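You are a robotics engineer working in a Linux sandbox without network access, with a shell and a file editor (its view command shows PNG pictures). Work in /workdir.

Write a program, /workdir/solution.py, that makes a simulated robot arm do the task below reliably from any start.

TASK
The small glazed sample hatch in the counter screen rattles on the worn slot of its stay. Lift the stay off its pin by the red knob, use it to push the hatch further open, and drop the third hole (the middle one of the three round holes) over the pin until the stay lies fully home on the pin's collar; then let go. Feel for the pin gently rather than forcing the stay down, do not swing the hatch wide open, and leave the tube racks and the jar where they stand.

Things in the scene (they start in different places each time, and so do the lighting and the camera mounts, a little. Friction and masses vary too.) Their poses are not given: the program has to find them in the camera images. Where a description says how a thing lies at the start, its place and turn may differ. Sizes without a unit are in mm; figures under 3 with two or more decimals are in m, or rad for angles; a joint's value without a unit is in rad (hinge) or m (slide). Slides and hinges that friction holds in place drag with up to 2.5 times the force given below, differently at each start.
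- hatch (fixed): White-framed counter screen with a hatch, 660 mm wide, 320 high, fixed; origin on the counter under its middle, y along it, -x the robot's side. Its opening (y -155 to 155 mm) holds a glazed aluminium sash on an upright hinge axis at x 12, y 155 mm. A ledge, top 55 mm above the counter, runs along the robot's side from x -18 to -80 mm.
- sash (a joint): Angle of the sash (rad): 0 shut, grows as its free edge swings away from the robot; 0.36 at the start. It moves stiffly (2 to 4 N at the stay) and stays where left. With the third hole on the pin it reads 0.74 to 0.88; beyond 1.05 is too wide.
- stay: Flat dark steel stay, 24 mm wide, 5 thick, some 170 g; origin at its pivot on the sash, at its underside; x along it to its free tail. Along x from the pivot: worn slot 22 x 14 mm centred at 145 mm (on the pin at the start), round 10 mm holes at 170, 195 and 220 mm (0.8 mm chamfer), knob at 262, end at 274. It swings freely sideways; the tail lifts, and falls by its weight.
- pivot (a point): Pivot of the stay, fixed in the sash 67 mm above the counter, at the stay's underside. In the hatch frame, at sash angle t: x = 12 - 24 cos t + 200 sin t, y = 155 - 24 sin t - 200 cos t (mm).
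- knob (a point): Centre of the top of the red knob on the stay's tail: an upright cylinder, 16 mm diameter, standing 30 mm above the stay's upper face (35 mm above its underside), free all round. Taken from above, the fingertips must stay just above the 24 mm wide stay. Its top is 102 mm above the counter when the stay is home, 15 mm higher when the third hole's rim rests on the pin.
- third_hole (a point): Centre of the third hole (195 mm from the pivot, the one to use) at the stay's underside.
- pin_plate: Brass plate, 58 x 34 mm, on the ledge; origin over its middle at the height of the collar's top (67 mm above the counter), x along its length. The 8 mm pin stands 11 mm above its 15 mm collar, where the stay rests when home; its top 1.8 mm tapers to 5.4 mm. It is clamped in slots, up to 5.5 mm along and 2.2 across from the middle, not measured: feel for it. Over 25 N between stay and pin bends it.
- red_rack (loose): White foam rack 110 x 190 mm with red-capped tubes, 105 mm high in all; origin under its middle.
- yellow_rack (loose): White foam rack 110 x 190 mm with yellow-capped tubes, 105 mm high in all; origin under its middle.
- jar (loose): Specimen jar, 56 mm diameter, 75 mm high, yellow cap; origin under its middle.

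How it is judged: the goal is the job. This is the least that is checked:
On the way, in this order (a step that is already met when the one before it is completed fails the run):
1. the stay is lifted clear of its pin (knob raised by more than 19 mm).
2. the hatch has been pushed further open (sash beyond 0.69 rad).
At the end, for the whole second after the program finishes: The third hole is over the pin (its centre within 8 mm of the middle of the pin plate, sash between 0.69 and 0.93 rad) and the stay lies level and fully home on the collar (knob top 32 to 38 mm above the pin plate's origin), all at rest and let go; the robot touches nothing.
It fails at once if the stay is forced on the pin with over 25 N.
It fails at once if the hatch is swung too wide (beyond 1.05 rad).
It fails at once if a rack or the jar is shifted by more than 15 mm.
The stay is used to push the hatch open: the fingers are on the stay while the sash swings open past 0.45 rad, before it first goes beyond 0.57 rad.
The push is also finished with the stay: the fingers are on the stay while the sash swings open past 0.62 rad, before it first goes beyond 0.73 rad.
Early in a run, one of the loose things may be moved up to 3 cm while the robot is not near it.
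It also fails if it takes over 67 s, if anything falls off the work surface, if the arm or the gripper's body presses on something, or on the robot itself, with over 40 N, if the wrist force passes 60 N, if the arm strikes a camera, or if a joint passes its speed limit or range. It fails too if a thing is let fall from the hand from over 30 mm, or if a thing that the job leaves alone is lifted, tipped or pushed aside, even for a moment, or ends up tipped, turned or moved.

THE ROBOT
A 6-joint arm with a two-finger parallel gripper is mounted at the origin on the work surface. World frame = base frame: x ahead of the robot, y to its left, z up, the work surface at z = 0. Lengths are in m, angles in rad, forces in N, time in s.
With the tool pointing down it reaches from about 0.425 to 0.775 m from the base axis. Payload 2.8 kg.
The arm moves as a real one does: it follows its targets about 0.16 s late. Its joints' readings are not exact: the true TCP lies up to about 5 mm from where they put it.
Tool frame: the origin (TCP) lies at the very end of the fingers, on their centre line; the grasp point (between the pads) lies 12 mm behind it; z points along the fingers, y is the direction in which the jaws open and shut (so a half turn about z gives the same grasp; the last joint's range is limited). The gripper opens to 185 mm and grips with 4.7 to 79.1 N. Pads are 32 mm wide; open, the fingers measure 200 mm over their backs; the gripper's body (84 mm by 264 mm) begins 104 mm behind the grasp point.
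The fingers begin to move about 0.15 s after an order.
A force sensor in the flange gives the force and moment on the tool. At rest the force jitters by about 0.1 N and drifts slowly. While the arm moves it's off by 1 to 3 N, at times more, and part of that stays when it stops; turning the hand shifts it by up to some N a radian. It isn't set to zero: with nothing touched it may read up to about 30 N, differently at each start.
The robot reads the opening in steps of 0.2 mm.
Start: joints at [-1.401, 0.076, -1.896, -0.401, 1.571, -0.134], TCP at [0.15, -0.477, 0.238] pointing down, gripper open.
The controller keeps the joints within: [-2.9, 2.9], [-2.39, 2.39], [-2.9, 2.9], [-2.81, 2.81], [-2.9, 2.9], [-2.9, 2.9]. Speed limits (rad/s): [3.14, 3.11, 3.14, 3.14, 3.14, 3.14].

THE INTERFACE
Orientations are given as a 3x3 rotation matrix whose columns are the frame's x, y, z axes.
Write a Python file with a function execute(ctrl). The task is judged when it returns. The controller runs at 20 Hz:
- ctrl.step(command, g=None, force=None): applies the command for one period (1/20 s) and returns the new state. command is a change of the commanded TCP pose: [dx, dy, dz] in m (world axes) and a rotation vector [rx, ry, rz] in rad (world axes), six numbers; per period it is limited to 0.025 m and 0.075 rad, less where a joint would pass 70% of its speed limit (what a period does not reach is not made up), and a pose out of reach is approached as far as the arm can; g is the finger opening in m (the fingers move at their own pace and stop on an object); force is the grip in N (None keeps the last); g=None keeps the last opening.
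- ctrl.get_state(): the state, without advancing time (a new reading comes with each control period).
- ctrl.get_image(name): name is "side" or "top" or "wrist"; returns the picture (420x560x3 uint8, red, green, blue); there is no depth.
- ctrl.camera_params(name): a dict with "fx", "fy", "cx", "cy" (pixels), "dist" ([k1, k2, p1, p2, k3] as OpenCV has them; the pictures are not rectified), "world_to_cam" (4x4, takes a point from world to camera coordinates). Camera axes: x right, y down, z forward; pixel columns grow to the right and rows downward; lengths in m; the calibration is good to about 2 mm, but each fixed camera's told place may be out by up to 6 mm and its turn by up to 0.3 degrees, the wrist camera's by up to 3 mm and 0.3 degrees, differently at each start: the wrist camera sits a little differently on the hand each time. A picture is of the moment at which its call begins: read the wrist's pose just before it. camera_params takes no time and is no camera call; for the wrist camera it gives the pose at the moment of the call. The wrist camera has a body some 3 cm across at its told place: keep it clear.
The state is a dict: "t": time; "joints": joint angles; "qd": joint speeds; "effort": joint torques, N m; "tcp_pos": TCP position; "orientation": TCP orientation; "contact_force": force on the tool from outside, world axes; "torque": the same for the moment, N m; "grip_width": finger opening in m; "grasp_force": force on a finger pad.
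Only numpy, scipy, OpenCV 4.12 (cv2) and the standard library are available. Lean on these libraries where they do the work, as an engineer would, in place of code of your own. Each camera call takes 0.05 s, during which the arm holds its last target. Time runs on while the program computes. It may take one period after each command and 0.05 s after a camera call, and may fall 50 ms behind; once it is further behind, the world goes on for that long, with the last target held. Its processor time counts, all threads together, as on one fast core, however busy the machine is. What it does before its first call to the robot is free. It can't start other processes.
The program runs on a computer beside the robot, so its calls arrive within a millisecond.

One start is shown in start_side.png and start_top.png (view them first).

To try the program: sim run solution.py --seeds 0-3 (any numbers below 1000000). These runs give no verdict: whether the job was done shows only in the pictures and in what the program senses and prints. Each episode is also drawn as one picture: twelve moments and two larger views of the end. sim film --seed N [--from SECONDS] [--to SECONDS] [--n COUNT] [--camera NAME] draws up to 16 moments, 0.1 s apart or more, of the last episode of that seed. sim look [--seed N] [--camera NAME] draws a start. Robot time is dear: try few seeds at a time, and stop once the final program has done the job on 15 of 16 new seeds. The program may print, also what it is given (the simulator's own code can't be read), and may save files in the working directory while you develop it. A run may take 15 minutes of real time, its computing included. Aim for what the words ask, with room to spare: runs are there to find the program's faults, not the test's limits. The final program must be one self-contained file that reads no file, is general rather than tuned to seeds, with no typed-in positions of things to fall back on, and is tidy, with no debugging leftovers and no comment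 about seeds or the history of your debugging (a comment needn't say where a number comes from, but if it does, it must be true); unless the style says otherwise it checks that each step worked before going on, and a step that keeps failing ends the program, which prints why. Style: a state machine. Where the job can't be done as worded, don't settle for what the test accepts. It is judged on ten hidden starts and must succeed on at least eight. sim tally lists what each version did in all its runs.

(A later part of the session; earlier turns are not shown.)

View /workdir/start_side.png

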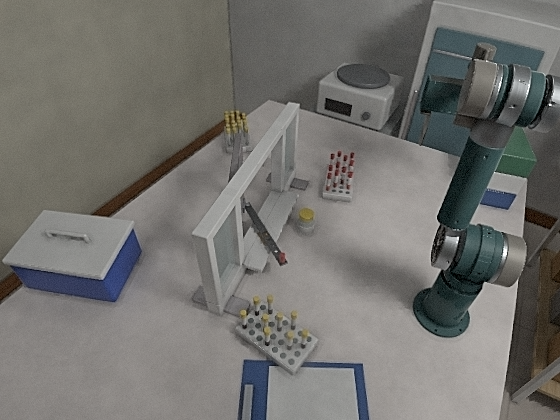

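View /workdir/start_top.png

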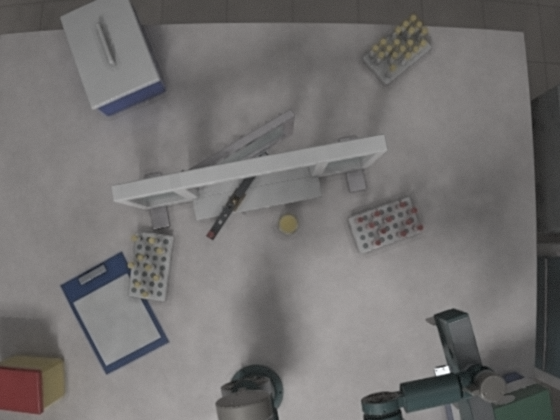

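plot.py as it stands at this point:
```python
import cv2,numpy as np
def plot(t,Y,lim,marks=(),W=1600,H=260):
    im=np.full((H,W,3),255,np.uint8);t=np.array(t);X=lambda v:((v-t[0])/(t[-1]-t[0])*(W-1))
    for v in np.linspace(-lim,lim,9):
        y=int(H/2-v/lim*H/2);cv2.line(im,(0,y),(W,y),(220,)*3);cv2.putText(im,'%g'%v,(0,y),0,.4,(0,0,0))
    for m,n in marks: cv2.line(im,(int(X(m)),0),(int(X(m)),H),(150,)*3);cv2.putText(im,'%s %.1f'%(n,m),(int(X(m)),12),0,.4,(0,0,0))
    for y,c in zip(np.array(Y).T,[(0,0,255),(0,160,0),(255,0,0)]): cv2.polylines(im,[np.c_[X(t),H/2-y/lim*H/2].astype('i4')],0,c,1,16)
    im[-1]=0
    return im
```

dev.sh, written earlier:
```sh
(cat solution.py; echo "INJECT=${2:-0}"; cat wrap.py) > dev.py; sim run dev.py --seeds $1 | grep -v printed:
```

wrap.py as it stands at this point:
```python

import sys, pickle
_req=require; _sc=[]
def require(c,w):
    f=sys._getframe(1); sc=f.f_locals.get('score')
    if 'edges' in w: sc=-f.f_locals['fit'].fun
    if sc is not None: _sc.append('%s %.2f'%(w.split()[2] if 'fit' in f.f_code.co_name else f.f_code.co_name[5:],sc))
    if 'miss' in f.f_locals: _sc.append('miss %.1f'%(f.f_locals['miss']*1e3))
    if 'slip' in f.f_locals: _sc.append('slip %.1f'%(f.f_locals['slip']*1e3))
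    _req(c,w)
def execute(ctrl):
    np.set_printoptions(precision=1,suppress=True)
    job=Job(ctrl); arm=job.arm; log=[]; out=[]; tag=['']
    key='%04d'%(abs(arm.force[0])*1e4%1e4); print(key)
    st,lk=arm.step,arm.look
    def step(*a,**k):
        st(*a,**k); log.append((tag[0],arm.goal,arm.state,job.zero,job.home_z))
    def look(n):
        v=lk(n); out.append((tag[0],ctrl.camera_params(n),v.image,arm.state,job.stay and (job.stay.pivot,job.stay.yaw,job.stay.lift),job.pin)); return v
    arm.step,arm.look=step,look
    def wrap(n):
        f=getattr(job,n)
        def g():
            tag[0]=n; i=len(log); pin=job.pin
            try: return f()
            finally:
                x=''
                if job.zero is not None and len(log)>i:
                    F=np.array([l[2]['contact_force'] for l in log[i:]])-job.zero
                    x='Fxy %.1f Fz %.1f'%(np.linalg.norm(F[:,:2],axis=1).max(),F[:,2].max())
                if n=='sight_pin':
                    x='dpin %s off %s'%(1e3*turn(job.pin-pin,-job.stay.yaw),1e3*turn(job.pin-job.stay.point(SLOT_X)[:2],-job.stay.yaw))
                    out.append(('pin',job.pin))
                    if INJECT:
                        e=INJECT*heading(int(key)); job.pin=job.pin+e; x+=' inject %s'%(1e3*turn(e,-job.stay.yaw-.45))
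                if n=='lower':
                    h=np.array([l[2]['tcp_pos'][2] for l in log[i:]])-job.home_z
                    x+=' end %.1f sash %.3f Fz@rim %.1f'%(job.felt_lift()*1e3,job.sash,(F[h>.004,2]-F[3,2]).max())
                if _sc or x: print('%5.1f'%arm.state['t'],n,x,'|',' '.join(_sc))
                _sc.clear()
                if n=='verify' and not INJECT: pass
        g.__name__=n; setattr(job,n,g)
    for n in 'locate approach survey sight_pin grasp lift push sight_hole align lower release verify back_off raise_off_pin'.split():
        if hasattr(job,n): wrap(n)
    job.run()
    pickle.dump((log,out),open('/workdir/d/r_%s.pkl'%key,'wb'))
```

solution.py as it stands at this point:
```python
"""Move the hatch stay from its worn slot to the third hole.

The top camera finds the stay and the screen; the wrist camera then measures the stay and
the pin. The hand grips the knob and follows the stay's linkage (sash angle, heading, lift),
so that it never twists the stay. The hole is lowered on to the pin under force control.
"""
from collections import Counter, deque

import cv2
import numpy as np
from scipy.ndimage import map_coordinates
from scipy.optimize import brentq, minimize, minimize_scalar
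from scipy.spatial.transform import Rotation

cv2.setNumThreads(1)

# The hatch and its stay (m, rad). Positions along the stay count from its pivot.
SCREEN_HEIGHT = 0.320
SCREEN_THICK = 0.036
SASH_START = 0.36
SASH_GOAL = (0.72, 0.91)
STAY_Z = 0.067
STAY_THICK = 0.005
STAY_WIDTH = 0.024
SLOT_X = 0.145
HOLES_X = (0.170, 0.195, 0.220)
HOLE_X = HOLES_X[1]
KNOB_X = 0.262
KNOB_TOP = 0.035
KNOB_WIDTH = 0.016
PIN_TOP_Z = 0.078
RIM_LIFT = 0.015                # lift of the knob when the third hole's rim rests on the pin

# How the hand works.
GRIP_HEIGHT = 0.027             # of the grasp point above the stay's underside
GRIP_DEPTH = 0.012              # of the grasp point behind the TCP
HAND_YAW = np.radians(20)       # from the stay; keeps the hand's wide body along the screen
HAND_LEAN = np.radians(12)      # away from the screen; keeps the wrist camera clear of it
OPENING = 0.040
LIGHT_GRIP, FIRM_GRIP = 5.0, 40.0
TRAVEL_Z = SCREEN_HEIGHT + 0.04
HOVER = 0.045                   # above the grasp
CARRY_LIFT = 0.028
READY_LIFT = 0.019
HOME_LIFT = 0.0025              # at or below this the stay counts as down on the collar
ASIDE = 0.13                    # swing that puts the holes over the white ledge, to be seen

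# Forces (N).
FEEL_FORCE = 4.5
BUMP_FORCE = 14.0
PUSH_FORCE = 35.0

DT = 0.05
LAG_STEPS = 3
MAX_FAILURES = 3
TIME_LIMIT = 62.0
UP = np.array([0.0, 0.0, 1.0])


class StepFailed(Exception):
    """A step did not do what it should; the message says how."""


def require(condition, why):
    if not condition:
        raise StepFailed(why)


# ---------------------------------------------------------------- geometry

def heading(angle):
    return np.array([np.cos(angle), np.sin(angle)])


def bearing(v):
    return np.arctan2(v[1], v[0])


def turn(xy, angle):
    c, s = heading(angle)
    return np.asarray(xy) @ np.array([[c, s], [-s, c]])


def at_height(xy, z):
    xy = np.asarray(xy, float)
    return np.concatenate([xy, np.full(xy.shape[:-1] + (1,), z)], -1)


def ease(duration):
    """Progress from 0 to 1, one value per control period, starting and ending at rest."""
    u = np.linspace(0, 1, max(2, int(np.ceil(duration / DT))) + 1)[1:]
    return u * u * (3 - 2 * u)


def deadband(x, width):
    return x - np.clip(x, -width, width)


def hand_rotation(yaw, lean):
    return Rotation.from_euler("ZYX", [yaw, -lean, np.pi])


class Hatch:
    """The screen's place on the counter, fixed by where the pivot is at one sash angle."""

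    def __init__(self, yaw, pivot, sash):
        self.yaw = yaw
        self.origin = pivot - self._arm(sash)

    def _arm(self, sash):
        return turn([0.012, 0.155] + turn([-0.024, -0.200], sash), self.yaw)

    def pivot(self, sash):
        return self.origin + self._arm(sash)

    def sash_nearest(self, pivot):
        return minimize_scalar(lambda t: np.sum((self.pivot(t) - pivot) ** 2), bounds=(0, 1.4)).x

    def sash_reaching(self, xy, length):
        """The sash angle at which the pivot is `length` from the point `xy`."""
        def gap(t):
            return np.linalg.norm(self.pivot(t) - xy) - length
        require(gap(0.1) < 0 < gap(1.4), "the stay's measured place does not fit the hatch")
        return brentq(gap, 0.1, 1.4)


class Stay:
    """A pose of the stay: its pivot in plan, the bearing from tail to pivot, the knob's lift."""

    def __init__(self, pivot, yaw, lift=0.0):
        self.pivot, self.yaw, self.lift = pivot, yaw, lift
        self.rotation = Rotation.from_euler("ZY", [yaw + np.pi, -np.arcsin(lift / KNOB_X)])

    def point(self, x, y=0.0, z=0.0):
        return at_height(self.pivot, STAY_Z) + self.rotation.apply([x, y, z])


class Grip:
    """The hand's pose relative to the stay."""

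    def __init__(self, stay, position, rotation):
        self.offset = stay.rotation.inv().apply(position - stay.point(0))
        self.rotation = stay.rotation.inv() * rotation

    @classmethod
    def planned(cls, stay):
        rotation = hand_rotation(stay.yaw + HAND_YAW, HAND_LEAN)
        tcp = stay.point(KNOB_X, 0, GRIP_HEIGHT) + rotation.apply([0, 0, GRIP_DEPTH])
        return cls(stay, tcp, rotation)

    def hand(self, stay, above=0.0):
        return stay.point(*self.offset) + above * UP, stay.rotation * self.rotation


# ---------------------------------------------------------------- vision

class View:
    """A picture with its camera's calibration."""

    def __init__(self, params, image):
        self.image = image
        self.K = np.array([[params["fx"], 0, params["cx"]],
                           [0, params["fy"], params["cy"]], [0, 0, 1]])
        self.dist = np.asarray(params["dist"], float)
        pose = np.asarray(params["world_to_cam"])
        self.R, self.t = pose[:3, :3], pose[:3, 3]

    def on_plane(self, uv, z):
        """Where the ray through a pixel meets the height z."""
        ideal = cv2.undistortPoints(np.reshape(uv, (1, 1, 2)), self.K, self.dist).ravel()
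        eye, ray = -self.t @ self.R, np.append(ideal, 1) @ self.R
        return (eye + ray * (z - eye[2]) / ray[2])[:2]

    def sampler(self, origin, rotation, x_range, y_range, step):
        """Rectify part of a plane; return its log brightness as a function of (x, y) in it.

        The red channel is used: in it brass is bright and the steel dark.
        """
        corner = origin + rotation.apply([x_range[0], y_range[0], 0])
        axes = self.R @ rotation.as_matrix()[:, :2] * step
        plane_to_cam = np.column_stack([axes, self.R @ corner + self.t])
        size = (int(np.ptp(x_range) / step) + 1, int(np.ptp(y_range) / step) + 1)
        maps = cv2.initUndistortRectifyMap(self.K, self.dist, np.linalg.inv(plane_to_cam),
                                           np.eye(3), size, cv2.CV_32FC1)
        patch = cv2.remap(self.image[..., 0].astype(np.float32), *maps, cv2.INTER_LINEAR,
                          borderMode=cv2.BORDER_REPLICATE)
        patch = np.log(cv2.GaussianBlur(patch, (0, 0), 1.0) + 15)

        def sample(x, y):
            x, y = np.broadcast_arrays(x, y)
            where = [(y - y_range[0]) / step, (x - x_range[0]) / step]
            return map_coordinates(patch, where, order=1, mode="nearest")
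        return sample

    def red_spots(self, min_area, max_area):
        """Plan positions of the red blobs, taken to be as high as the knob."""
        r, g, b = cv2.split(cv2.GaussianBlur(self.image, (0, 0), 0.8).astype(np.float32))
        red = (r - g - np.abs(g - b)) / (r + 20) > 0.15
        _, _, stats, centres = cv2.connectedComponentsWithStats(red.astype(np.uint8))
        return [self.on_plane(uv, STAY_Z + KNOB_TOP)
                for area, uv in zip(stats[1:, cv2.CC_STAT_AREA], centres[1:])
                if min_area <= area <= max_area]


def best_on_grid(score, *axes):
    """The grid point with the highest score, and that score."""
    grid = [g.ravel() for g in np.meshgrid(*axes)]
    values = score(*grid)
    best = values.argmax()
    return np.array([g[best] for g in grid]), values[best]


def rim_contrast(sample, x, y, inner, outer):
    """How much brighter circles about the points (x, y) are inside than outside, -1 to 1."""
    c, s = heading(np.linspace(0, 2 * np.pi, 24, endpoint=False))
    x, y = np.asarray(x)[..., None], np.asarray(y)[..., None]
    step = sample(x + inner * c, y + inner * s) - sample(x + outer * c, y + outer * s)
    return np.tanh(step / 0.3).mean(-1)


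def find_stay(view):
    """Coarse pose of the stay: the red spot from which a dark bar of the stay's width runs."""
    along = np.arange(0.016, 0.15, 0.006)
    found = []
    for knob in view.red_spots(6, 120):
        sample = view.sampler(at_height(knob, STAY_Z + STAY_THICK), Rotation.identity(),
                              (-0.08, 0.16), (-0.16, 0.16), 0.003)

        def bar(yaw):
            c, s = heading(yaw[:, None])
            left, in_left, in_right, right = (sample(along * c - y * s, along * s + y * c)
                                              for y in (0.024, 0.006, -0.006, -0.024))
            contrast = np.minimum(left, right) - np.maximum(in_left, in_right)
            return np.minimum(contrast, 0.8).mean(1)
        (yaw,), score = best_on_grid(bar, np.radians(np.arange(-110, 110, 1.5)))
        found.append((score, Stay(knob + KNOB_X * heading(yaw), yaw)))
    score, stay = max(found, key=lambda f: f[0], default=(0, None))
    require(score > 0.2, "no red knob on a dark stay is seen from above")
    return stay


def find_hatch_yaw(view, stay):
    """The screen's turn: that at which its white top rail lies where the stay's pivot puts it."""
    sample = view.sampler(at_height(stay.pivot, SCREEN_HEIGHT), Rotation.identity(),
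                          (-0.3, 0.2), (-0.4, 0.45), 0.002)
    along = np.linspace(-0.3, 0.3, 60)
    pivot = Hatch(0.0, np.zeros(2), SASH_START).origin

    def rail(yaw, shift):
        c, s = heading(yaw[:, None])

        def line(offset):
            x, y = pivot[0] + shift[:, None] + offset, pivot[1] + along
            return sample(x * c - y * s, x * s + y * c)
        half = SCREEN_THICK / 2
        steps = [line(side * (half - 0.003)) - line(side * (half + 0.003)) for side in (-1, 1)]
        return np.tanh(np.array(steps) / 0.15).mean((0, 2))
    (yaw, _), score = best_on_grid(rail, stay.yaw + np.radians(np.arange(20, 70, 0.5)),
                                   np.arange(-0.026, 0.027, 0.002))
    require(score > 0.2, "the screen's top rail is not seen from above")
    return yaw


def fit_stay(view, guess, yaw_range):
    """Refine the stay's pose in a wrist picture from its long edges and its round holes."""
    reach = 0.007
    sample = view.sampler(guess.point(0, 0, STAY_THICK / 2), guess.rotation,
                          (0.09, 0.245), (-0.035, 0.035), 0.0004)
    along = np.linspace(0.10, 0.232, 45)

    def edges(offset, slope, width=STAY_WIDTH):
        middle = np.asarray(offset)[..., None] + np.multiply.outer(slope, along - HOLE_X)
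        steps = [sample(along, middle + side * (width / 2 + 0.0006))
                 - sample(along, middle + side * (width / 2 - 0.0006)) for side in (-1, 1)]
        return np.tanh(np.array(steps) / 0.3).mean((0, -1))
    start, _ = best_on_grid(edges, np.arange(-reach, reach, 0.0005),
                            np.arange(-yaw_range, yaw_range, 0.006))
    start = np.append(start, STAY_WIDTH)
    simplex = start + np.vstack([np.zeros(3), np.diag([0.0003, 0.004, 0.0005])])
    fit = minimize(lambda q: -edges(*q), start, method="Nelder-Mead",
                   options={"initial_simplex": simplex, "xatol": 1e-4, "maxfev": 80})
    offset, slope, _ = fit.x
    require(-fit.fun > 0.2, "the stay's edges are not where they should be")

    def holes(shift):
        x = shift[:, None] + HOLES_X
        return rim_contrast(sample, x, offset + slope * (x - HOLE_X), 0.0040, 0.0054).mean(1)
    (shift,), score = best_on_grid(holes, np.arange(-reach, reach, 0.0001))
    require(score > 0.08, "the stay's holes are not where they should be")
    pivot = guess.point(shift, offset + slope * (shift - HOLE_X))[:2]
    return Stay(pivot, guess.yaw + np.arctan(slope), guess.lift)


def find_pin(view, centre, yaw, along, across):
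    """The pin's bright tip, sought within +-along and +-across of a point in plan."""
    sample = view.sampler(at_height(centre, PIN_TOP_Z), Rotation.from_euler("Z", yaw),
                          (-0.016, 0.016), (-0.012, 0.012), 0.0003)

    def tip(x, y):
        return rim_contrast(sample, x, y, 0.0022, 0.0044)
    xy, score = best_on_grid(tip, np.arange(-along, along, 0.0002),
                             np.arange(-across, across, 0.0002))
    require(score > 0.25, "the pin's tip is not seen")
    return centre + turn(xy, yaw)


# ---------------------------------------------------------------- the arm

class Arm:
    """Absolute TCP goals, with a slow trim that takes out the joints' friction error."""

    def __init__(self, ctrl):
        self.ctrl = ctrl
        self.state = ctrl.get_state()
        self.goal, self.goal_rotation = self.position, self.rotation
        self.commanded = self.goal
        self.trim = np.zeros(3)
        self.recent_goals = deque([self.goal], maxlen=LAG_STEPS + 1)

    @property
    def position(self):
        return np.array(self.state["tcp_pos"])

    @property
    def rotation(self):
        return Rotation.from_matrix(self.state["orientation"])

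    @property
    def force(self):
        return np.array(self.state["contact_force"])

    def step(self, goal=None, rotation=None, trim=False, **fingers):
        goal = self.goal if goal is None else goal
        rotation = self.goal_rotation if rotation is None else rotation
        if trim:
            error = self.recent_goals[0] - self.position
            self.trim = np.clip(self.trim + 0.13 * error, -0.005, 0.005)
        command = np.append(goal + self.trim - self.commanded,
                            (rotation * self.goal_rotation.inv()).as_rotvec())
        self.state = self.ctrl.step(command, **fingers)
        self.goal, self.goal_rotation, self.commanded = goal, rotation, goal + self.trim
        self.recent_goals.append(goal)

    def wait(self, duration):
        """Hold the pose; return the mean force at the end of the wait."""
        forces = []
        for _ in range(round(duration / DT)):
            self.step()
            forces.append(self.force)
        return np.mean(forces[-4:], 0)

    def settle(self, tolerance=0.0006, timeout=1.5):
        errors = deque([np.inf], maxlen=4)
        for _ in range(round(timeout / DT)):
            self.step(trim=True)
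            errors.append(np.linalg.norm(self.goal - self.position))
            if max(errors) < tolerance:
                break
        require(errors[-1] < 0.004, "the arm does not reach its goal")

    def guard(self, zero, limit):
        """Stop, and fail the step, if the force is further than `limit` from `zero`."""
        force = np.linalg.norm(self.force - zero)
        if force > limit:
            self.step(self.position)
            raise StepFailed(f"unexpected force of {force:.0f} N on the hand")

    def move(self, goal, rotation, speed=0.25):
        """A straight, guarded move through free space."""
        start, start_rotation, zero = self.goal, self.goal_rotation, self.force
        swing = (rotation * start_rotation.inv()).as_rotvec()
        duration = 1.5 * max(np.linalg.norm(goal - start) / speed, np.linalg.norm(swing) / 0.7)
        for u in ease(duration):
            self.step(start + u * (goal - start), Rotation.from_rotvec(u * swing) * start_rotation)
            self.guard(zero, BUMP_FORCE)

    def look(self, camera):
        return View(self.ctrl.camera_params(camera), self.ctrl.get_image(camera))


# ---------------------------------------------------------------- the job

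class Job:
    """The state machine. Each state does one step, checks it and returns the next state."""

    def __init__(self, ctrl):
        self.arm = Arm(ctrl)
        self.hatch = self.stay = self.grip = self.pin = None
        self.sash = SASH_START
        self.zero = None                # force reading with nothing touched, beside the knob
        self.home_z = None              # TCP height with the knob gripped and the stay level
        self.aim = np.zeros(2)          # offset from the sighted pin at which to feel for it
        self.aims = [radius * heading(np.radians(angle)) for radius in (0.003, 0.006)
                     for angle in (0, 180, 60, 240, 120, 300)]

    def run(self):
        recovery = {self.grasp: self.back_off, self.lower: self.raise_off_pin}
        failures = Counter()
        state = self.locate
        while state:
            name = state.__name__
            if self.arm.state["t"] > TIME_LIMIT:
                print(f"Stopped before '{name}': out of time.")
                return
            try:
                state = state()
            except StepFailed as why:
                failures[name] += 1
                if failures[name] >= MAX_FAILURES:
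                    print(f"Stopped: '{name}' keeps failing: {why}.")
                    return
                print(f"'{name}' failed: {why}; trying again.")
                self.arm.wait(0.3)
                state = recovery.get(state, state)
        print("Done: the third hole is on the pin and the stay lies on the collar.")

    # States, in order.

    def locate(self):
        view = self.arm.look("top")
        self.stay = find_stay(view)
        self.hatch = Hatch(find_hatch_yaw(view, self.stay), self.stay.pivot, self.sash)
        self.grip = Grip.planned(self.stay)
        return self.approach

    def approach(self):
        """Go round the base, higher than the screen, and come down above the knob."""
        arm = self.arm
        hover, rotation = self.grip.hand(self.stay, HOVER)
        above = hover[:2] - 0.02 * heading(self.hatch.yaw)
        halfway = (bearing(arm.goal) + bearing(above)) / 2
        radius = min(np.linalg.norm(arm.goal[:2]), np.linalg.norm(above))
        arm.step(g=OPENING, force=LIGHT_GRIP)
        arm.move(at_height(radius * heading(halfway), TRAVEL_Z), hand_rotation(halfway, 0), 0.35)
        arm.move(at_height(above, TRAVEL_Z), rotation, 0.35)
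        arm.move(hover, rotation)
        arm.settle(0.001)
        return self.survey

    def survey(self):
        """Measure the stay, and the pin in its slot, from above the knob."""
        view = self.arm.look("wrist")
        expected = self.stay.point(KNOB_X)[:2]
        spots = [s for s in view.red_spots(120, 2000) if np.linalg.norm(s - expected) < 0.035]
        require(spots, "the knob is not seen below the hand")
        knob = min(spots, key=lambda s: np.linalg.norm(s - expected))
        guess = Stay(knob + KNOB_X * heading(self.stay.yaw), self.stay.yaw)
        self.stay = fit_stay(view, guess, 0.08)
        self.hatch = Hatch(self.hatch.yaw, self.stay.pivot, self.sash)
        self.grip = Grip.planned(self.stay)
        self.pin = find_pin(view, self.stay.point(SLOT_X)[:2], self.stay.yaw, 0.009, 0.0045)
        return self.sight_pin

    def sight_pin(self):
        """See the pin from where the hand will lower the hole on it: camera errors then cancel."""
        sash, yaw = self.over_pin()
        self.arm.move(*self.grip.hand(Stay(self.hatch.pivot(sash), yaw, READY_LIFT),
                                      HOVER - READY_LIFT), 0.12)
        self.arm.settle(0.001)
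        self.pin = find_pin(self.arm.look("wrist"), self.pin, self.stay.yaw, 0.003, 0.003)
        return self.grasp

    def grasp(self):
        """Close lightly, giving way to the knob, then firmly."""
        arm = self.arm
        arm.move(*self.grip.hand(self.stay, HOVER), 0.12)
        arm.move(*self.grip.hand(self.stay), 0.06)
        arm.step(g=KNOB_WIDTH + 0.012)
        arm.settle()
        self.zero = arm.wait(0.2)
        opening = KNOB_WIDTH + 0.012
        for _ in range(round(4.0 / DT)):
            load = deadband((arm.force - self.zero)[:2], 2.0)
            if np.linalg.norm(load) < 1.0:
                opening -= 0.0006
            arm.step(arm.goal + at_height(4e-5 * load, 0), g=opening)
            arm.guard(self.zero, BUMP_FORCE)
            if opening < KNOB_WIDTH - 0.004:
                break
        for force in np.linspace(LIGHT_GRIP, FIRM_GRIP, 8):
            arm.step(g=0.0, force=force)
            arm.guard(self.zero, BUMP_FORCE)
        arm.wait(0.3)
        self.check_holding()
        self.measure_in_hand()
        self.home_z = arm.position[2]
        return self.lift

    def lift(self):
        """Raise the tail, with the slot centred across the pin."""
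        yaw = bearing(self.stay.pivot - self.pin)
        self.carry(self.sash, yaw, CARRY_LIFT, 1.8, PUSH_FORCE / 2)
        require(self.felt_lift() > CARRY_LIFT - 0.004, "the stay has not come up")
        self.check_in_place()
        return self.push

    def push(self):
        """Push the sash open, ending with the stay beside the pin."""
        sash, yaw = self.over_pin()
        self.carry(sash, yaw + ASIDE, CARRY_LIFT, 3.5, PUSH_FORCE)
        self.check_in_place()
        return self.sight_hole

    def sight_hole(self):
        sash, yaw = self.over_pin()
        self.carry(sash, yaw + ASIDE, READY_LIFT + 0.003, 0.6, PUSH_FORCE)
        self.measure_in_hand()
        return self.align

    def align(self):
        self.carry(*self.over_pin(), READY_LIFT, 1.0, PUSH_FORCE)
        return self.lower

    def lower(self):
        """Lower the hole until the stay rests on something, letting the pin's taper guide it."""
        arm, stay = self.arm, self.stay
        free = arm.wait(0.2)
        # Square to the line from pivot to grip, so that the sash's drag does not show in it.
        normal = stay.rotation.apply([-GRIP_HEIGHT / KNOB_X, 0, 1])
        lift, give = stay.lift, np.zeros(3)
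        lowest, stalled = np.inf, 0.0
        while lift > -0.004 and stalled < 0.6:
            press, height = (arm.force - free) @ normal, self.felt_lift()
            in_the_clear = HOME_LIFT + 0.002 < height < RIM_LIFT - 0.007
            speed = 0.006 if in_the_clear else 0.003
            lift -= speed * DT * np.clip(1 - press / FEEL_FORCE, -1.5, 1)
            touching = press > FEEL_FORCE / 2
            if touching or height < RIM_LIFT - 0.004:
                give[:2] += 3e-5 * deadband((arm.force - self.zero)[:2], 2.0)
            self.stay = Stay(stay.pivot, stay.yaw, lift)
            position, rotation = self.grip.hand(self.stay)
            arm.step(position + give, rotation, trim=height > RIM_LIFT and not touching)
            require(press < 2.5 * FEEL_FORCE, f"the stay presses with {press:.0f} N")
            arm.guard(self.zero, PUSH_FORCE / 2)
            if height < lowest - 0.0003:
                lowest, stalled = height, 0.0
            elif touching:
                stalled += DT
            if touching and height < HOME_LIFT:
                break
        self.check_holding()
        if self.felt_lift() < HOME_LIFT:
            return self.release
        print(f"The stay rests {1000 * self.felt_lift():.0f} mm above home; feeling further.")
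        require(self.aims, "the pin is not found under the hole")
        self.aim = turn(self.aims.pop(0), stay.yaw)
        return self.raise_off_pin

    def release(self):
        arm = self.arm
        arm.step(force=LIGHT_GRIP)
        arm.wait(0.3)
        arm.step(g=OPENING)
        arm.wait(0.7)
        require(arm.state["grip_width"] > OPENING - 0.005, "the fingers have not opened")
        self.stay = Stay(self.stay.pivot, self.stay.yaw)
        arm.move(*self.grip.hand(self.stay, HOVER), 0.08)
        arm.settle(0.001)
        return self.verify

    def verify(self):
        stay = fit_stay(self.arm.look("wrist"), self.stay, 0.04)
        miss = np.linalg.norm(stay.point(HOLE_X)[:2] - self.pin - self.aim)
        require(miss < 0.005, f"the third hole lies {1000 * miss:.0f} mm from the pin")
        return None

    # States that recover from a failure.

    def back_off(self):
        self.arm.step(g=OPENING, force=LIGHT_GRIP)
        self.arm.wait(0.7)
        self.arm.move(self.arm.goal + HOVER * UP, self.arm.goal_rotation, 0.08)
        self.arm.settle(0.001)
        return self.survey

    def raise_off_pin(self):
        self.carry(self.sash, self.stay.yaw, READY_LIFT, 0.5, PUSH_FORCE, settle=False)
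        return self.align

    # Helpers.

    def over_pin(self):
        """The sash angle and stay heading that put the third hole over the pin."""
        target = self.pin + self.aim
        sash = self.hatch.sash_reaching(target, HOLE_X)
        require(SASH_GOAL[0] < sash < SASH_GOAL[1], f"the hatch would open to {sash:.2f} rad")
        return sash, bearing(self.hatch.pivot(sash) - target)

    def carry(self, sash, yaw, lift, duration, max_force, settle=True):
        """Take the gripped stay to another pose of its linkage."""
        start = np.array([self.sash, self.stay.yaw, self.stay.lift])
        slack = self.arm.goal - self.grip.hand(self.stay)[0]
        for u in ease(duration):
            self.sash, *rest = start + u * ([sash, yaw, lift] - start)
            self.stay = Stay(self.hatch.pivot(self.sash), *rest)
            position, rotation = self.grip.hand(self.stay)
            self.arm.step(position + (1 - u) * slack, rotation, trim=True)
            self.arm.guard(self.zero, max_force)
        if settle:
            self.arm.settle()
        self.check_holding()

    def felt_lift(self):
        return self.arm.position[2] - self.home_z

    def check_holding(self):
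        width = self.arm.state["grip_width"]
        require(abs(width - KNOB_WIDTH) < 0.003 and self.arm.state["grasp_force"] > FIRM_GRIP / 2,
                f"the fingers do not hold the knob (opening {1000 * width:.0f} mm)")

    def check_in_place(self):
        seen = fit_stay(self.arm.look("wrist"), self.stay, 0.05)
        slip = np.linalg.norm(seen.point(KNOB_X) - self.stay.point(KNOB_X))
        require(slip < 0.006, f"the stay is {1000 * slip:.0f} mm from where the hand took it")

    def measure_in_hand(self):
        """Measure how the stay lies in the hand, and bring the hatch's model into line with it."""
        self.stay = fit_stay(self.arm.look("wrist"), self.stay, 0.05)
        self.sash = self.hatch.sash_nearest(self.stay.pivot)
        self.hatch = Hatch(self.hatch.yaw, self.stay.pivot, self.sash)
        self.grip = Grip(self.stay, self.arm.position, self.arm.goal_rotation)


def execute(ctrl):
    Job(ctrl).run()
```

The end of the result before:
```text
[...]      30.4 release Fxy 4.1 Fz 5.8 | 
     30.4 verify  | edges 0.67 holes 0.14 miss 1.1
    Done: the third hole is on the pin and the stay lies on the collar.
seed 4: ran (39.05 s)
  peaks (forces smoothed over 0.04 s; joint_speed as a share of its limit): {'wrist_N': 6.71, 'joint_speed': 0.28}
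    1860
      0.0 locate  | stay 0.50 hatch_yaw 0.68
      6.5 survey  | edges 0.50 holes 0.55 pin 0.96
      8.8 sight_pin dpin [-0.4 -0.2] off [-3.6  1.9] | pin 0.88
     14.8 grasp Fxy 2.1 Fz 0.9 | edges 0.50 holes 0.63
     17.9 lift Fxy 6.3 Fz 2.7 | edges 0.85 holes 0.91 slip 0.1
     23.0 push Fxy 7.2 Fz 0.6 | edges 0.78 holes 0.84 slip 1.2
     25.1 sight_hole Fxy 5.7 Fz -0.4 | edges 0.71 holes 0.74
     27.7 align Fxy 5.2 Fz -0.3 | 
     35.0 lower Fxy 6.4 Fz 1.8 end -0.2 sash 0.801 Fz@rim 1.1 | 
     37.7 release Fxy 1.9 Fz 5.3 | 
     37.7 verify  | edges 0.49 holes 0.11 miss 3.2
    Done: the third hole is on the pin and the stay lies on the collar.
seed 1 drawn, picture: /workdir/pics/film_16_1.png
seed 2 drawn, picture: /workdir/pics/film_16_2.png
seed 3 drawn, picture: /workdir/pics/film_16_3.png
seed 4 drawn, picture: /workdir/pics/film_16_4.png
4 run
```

```bash
cd /workdir; cat > t7.py <<'E'
from solution import *
from plot import plot
import pickle,glob,sys
R=[]
for k in sys.argv[3:]:
    log,out=pickle.load(open('d/r_%s.pkl'%k,'rb'))
    a=[i for i,l in enumerate(log) if l[0]==sys.argv[1] and l[3] is not None][0];b=[i for i,l in enumerate(log) if l[0]==sys.argv[2]][-1]
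    L=log[a:b];t=[l[2]['t'] for l in L]
    M=[(b[2]['t'],b[0]) for a,b in zip(L,L[1:]) if a[0]!=b[0]]
    Rs=lambda l,v:np.r_[turn(v[:2],HAND_YAW-bearing(l[2]['orientation'][:,0])),v[2]]
    R.append(plot(t,[Rs(l,l[2]['contact_force']-l[3]) for l in L],20,M,H=200))
    R.append(plot(t[3:],[1e3*Rs(l,l[2]['tcp_pos']-m[1]) for l,m in zip(L[3:],L)],4,M,H=200))
cv2.imwrite('f.png',np.vstack(R))
E
cat > t8.py <<'E'
from solution import *
import pickle,glob,sys
Z=[]
for k in sys.argv[1:]:
    log,out=pickle.load(open('d/r_%s.pkl'%k,'rb'))
    pin=[o[1] for o in out if o[0]=='pin'][-1];row=[]
    for n in ['survey','sight_pin','grasp','push','sight_hole','verify']:
        o=[o for o in out if o[0]==n]
        if not o: row.append(np.zeros((260,260,3),'u1'));continue
        o=o[-1];v=View(o[1],o[2]);g=(np.arange(260)-130)*1.2e-4
        P=at_height(pin-np.stack(np.meshgrid(g,g,indexing='ij'),-1),PIN_TOP_Z)
        uv=cv2.projectPoints(P.reshape(-1,3),cv2.Rodrigues(v.R)[0],v.t,v.K,v.dist)[0].reshape(260,260,2).astype('f4')
        im=cv2.convertScaleAbs(cv2.remap(v.image,uv,None,cv2.INTER_CUBIC),alpha=1.5);cv2.circle(im,(130,130),33,(0,255,0));cv2.putText(im,k+n,(0,12),0,.45,(0,255,255));row.append(im)
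    Z.append(np.hstack(row))
cv2.imwrite('m.png',np.vstack(Z)[...,::-1])
E
python3 t7.py grasp lift 5389 9340 1860; python3 t8.py 9340 5389 4374 1860
```

View /workdir/m.png

View /workdir/f.png

View /workdir/pics/film_16_1.png

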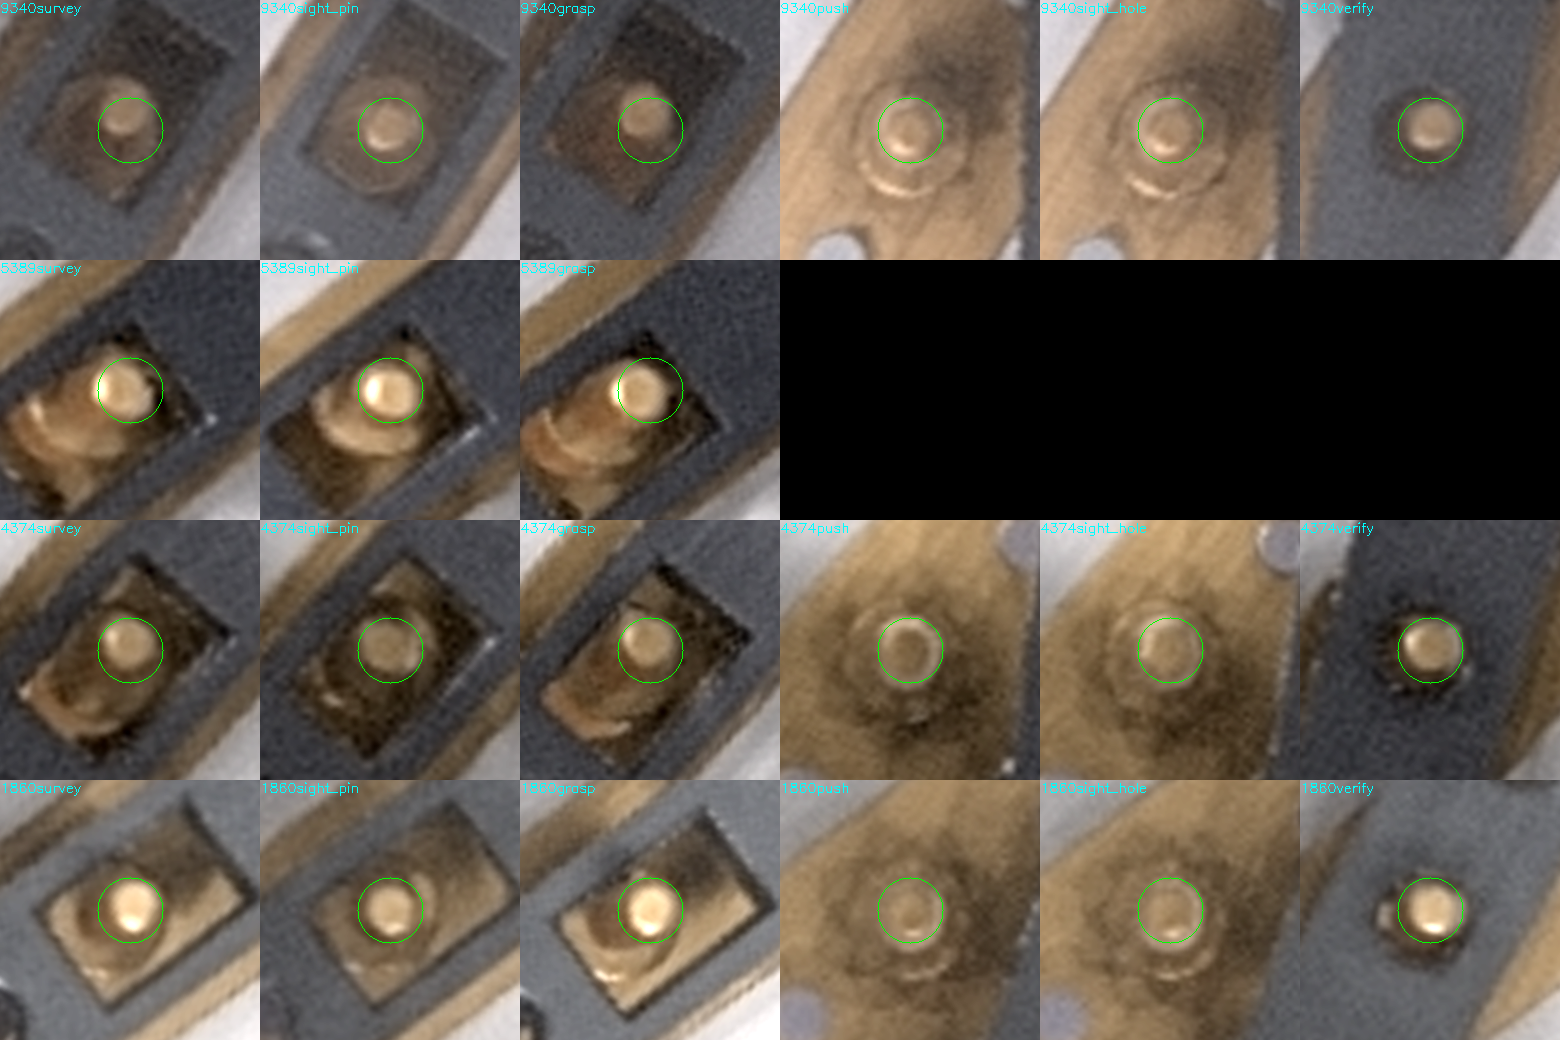

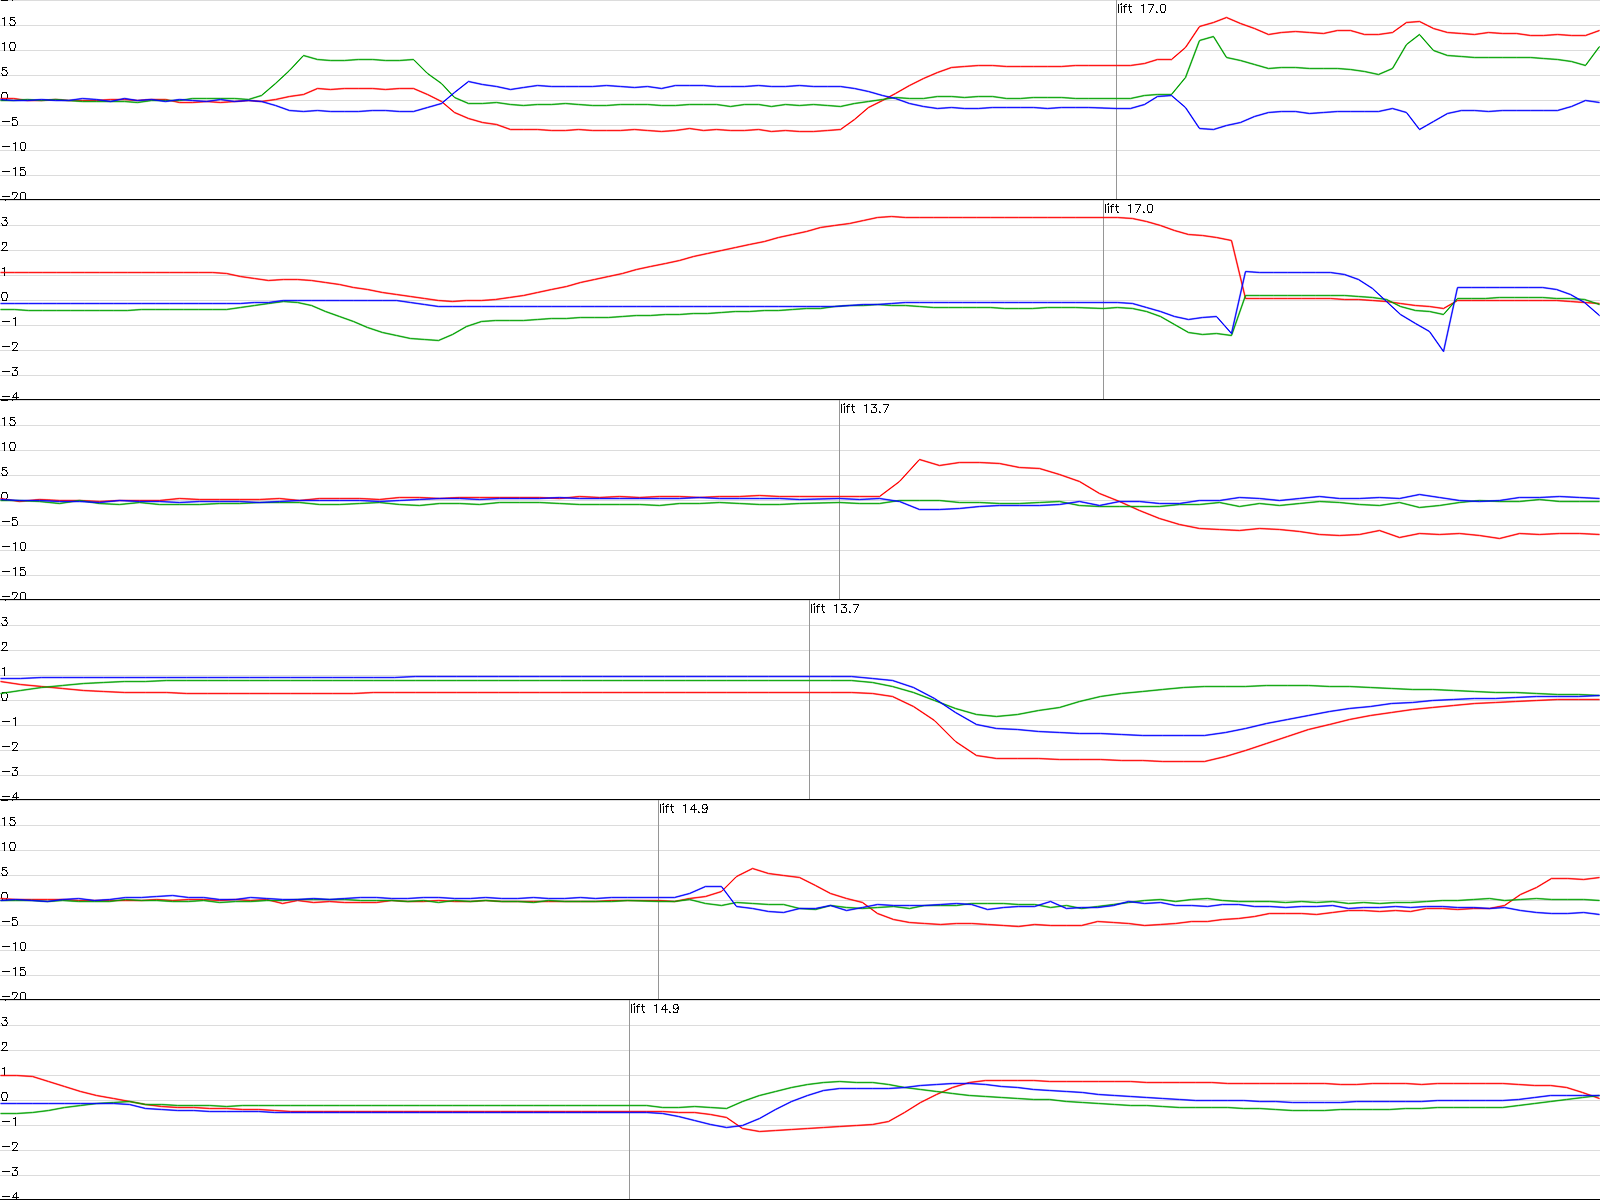

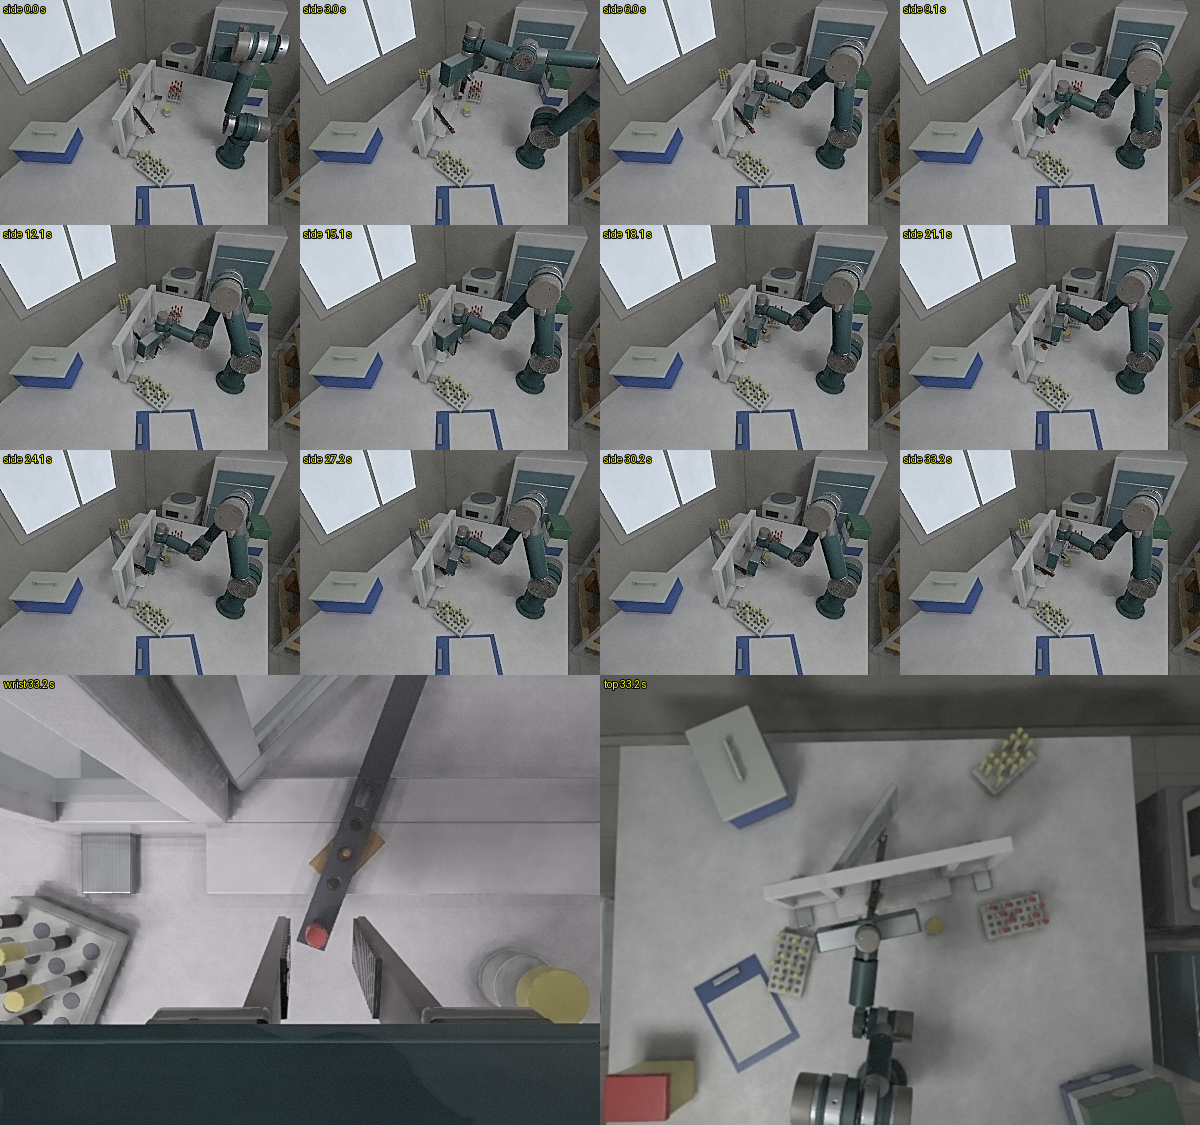

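```bash
cd /workdir; python3 - <<'E'
s=open('solution.py').read()
def rep(a,b):
    global s
    assert s.count(a)==1,a
    s=s.replace(a,b)
def between(a,b,new):
    global s
    i=s.index(a);j=s.index(b,i);s=s[:i]+new+s[j:]
between("    def survey(self):","    def sight_pin",'''    def survey(self):
        """Measure the stay, and the pin in its slot, from above the knob."""
        view = self.arm.look("wrist")
        knob = find_knob(view, self.stay.point(KNOB_X)[:2])
        guess = Stay(knob + KNOB_X * heading(self.stay.yaw), self.stay.yaw)
        self.take_stay(fit_stay(view, guess, 0.08))
        self.pin = self.pin_in_slot = find_pin_in_slot(view, self.stay)
        self.grip = Grip.planned(self.stay)
        return self.sight_pin

''')
rep("self.stay.yaw, 0.003, 0.003)","self.stay.yaw, 0.0045, 0.0045)")
between("    def grasp(self):","    def push(self)",'''    def grasp(self):
        """Close lightly on the knob, giving way sideways if the slot meets the pin."""
        arm = self.arm
        centred = Stay(self.stay.pivot, bearing(self.stay.pivot - self.pin_in_slot))
        arm.move(*self.grip.hand(centred, HOVER), 0.12)
        arm.move(*self.grip.hand(centred), 0.06)
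        arm.settle()
        self.zero = arm.wait(0.2)
        across = centred.rotation.apply([0, 1, 0])
        opening = OPENING
        for _ in range(round(5.0 / DT)):
            load = deadband((arm.force - self.zero) @ across, 1.5)
            if abs(load) < 1.0:
                opening -= 0.002 if opening > KNOB_WIDTH + 0.014 else 0.0007
            arm.step(arm.goal + 4e-5 * load * across, g=opening)
            arm.guard(self.zero, BUMP_FORCE)
            if opening < KNOB_WIDTH - 0.003:
                break
        arm.step(g=0.0)
        arm.wait(0.25)
        self.check_holding()
        return self.centre_slot

    def centre_slot(self):
        """Swing the slot's sides clear of the pin while the grip is too light to force it."""
        self.pin_in_slot = find_pin_in_slot(self.measure_in_hand(), self.stay)
        yaw = bearing(self.stay.pivot - self.pin_in_slot)
        if abs(yaw - self.stay.yaw) * SLOT_X > 0.0007:
            self.carry(self.sash, yaw, 0.0, 0.6, BUMP_FORCE)
        return self.tighten

    def tighten(self):
        for force in np.linspace(LIGHT_GRIP, FIRM_GRIP, 8):
            self.arm.step(force=force)
            self.arm.guard(self.zero, BUMP_FORCE)
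        self.arm.wait(0.2)
        self.check_holding()
        require(self.arm.state["grasp_force"] > FIRM_GRIP / 2, "the grip stays light")
        self.pin_in_slot = find_pin_in_slot(self.measure_in_hand(), self.stay)
        self.home_z = self.arm.position[2]
        return self.lift

    def lift(self):
        """Ease the slot's ends clear of the pin, then raise the tail."""
        reach = np.linalg.norm(self.stay.pivot - self.pin_in_slot)
        sash = self.hatch.sash_reaching(self.pin_in_slot, np.clip(reach, *SLOT_CLEAR))
        yaw = bearing(self.hatch.pivot(sash) - self.pin_in_slot)
        self.carry(sash, yaw, 0.003, 0.9, LIFT_FORCE, settle=False)
        self.carry(sash, yaw, CARRY_LIFT, 1.6, LIFT_FORCE)
        require(self.felt_lift() > CARRY_LIFT - 0.004, "the stay has not come up")
        self.check_in_place()
        return self.push

''')
between("    def verify(self):","    def back_off",'''    def verify(self):
        """The pin's tip must show through the stay at the third hole's distance from the knob."""
        view = self.arm.look("wrist")
        pin = find_pin(view, self.pin, self.stay.yaw, 0.0045, 0.0045)
        knob = find_knob(view, self.stay.point(KNOB_X)[:2])
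        miss = abs(np.linalg.norm(knob - pin) - (KNOB_X - HOLE_X))
        require(miss < 0.008, f"the pin is {1000 * miss:.0f} mm from the third hole")
        return None

    # States that recover from a failure.

    def put_back(self):
        self.arm.step(force=LIGHT_GRIP)
        self.carry(self.sash, self.stay.yaw, 0.0, 2.0, LIFT_FORCE, settle=False)
        return self.back_off

''')
between("    def measure_in_hand","def execute",'''    def take_stay(self, stay):
        """Adopt a measured pose of the stay, and bring the hatch's model into line with it."""
        if self.zero is not None:           # untouched, the sash is still at its start
            self.sash = self.hatch.sash_nearest(stay.pivot)
        self.stay, self.hatch = stay, Hatch(self.hatch.yaw, stay.pivot, self.sash)

    def measure_in_hand(self):
        """Measure how the stay lies in the hand; return the picture."""
        view = self.arm.look("wrist")
        self.take_stay(fit_stay(view, self.stay, 0.06))
        self.grip = Grip(self.stay, self.arm.position, self.arm.goal_rotation)
        return view


''')
rep('''abs(width - KNOB_WIDTH) < 0.003 and self.arm.state["grasp_force"] > FIRM_GRIP / 2,''','''abs(width - KNOB_WIDTH) < 0.004 and self.arm.state["grasp_force"] > LIGHT_GRIP / 2,''')
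rep("def find_pin(view",'''def find_knob(view, expected):
    spots = [s for s in view.red_spots(120, 2000) if np.linalg.norm(s - expected) < 0.035]
    require(spots, "the knob is not seen below the hand")
    return min(spots, key=lambda s: np.linalg.norm(s - expected))


def find_pin(view''')
rep('''    return centre + turn(xy, yaw)
''','''    return centre + turn(xy, yaw)


def find_pin_in_slot(view, stay):
    return find_pin(view, stay.point(SLOT_X)[:2], stay.yaw, 0.009, 0.0045)
''')
rep("SLOT_X = 0.145\n","SLOT_X = 0.145\nSLOT_CLEAR = (0.1435, 0.148)    # a pin between these is well clear of the slot's ends\n")
rep("PUSH_FORCE = 35.0","LIFT_FORCE = 17.0\nPUSH_FORCE = 30.0")
rep("PUSH_FORCE / 2)","LIFT_FORCE)")
rep("self.grip = self.pin = None\n","self.grip = None\n        self.pin = None                 # as seen from where the hole is lowered on it\n        self.pin_in_slot = None         # as seen in one picture with the slot\n")
rep("recovery = {self.grasp: self.back_off, self.lower: self.raise_off_pin}","""recovery = {self.grasp: self.back_off, self.centre_slot: self.back_off,
                    self.tighten: self.back_off, self.lift: self.put_back,
                    self.put_back: self.back_off, self.lower: self.raise_off_pin}""")
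rep("OPENING = 0.040","OPENING = 0.046")
open('solution.py','w').write(s)
w=open('wrap.py').read()
w=w.replace("grasp lift","grasp centre_slot tighten put_back lift")
w=w.replace("x='Fxy %.1f Fz %.1f'%(np.linalg.norm(F[:,:2],axis=1).max(),F[:,2].max())","G=np.abs(turn(F[:,:2],-job.stay.yaw)).max(0); x='F along %.1f across %.1f up %.1f'%(*G,F[:,2].max())\n                if n in('centre_slot','tighten'): x+=' off %s'%(1e3*turn(job.pin_in_slot-job.stay.point(SLOT_X)[:2],-job.stay.yaw))")
open('wrap.py','w').write(w)
E
sh dev.sh 2,5,6,7
```

```text
seed 2: ran (40.9 s)
  peaks (forces smoothed over 0.04 s; joint_speed as a share of its limit): {'wrist_N': 9.3, 'joint_speed': 0.3}
    5389
      0.0 locate  | stay 0.55 hatch_yaw 0.82
      6.6 survey  | edges 0.81 holes 0.39 pin 0.95
      9.2 sight_pin dpin [ 1.1 -0.5] off [6.1 2. ] | pin 0.95
     14.8 grasp F along 1.0 across 1.2 up 0.9 | 
     15.7 centre_slot F along 4.6 across 0.8 up 2.1 off [4.4 0. ] | edges 0.81 holes 0.42 pin 0.96
     16.2 tighten F along 1.3 across 0.5 up 0.2 off [ 4.4 -0.5] | edges 0.82 holes 0.42 pin 0.96
     19.0 lift F along 7.3 across 1.3 up -0.0 | edges 0.94 holes 0.91 slip 0.6
     24.1 push F along 7.2 across 4.4 up 0.2 | edges 0.94 holes 0.92 slip 1.3
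     25.4 sight_hole F along 7.5 across 1.5 up -2.6 | edges 0.92 holes 0.93
     27.9 align F along 8.3 across 3.2 up -0.6 | 
     36.1 lower F along 8.8 across 2.9 up 1.0 end -0.5 sash 0.849 Fz@rim 2.6 | 
     39.5 release F along 2.7 across 1.5 up 3.8 | 
     39.5 verify  | pin 0.98 miss 0.6
    Done: the third hole is on the pin and the stay lies on the collar.
seed 5: ran (39.6 s)
  peaks (forces smoothed over 0.04 s; joint_speed as a share of its limit): {'wrist_N': 7.61, 'joint_speed': 0.29}
    9743
      0.0 locate  | stay 0.61 hatch_yaw 0.72
      6.3 survey  | edges 0.80 holes 0.33 pin 0.94
      8.8 sight_pin dpin [-0.9  0.7] off [0.1 3.6] | pin 0.92
     14.8 grasp F along 2.1 across 1.6 up 0.8 | 
     16.4 centre_slot F along 4.0 across 1.0 up 3.5 off [ 1.6 -0. ] | edges 0.77 holes 0.42 pin 0.94
     17.1 tighten F along 3.3 across 1.8 up 5.9 off [ 1.4 -0.1] | edges 0.79 holes 0.32 pin 0.95
     19.8 lift F along 5.3 across 2.2 up 6.9 | edges 0.92 holes 0.76 slip 0.6
     23.6 push F along 3.7 across 2.5 up 1.2 | edges 0.93 holes 0.96 slip 0.6
     25.7 sight_hole F along 5.3 across 2.5 up 0.3 | edges 0.92 holes 0.94
     28.2 align F along 4.0 across 2.4 up -0.2 | 
     35.5 lower F along 6.1 across 3.2 up 3.0 end 0.1 sash 0.839 Fz@rim 0.7 | 
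     38.2 release F along 1.2 across 2.1 up 5.3 | 
     38.2 verify  | pin 0.98 miss 0.1
    Done: the third hole is on the pin and the stay lies on the collar.
seed 6: ran (37.1 s)
  peaks (forces smoothed over 0.04 s; joint_speed as a share of its limit): {'wrist_N': 9.05, 'joint_speed': 0.32}
    9356
      0.0 locate  | stay 0.45 hatch_yaw 0.69
      5.0 survey  | edges 0.56 holes 0.37 pin 0.97
      7.7 sight_pin dpin [-0.5  0.1] off [-0.5  0.6] | pin 0.92
     13.6 grasp F along 1.3 across 2.0 up 0.9 | 
     15.7 centre_slot F along 5.7 across 1.3 up 7.8 off [ 0.6 -0. ] | edges 0.52 holes 0.39 pin 0.96
     16.3 tighten F along 4.2 across 1.5 up 8.3 off [ 0.6 -0.3] | edges 0.57 holes 0.29 pin 0.97
     19.1 lift F along 6.0 across 1.5 up 8.6 | edges 0.82 holes 0.62 slip 0.9
     22.8 push F along 5.1 across 4.0 up 1.2 | edges 0.85 holes 0.77 slip 0.7
     24.9 sight_hole F along 5.3 across 2.6 up 0.3 | edges 0.81 holes 0.59
     27.5 align F along 6.0 across 2.7 up 0.1 | 
     33.1 lower F along 6.0 across 2.0 up 4.1 end 0.1 sash 0.799 Fz@rim 0.1 | 
     35.8 release F along 3.2 across 1.9 up 6.0 | 
     35.8 verify  | pin 0.97 miss 0.1
    Done: the third hole is on the pin and the stay lies on the collar.
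seed 7: ran (39.3 s)
  peaks (forces smoothed over 0.04 s; joint_speed as a share of its limit): {'wrist_N': 7.33, 'joint_speed': 0.3}
    8145
      0.0 locate  | stay 0.41 hatch_yaw 0.62
      6.1 survey  | edges 0.62 holes 0.23 pin 0.97
      8.8 sight_pin dpin [-0.5 -1.5] off [ 7.1 -2.4] | pin 0.99
     14.8 grasp F along 1.2 across 1.7 up 1.0 | 
     16.0 centre_slot F along 6.4 across 1.0 up 3.1 off [ 7.6 -0. ] | edges 0.75 holes 0.24 pin 0.95
     16.6 tighten F along 6.3 across 1.2 up 3.3 off [ 6.2 -0.9] | edges 0.68 holes 0.27 pin 0.96
     19.4 lift F along 6.2 across 1.5 up 6.0 | edges 0.86 holes 0.85 slip 0.2
     23.1 push F along 5.5 across 3.7 up 0.6 | edges 0.80 holes 0.75 slip 0.1
     25.2 sight_hole F along 6.7 across 1.5 up 0.4 | edges 0.79 holes 0.69
     27.8 align F along 6.2 across 2.3 up 0.6 | 
     35.7 lower F along 5.8 across 1.9 up 2.6 end -0.2 sash 0.854 Fz@rim 2.7 | 
     38.0 release F along 3.6 across 1.5 up 4.1 | 
     38.0 verify  | pin 0.99 miss 0.2
    Done: the third hole is on the pin and the stay lies on the collar.
seed 2 drawn, picture: /workdir/pics/film_20_2.png
seed 5 drawn, picture: /workdir/pics/film_20_5.png
seed 6 drawn, picture: /workdir/pics/film_20_6.png
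seed 7 drawn, picture: /workdir/pics/film_20_7.png
4 run
```

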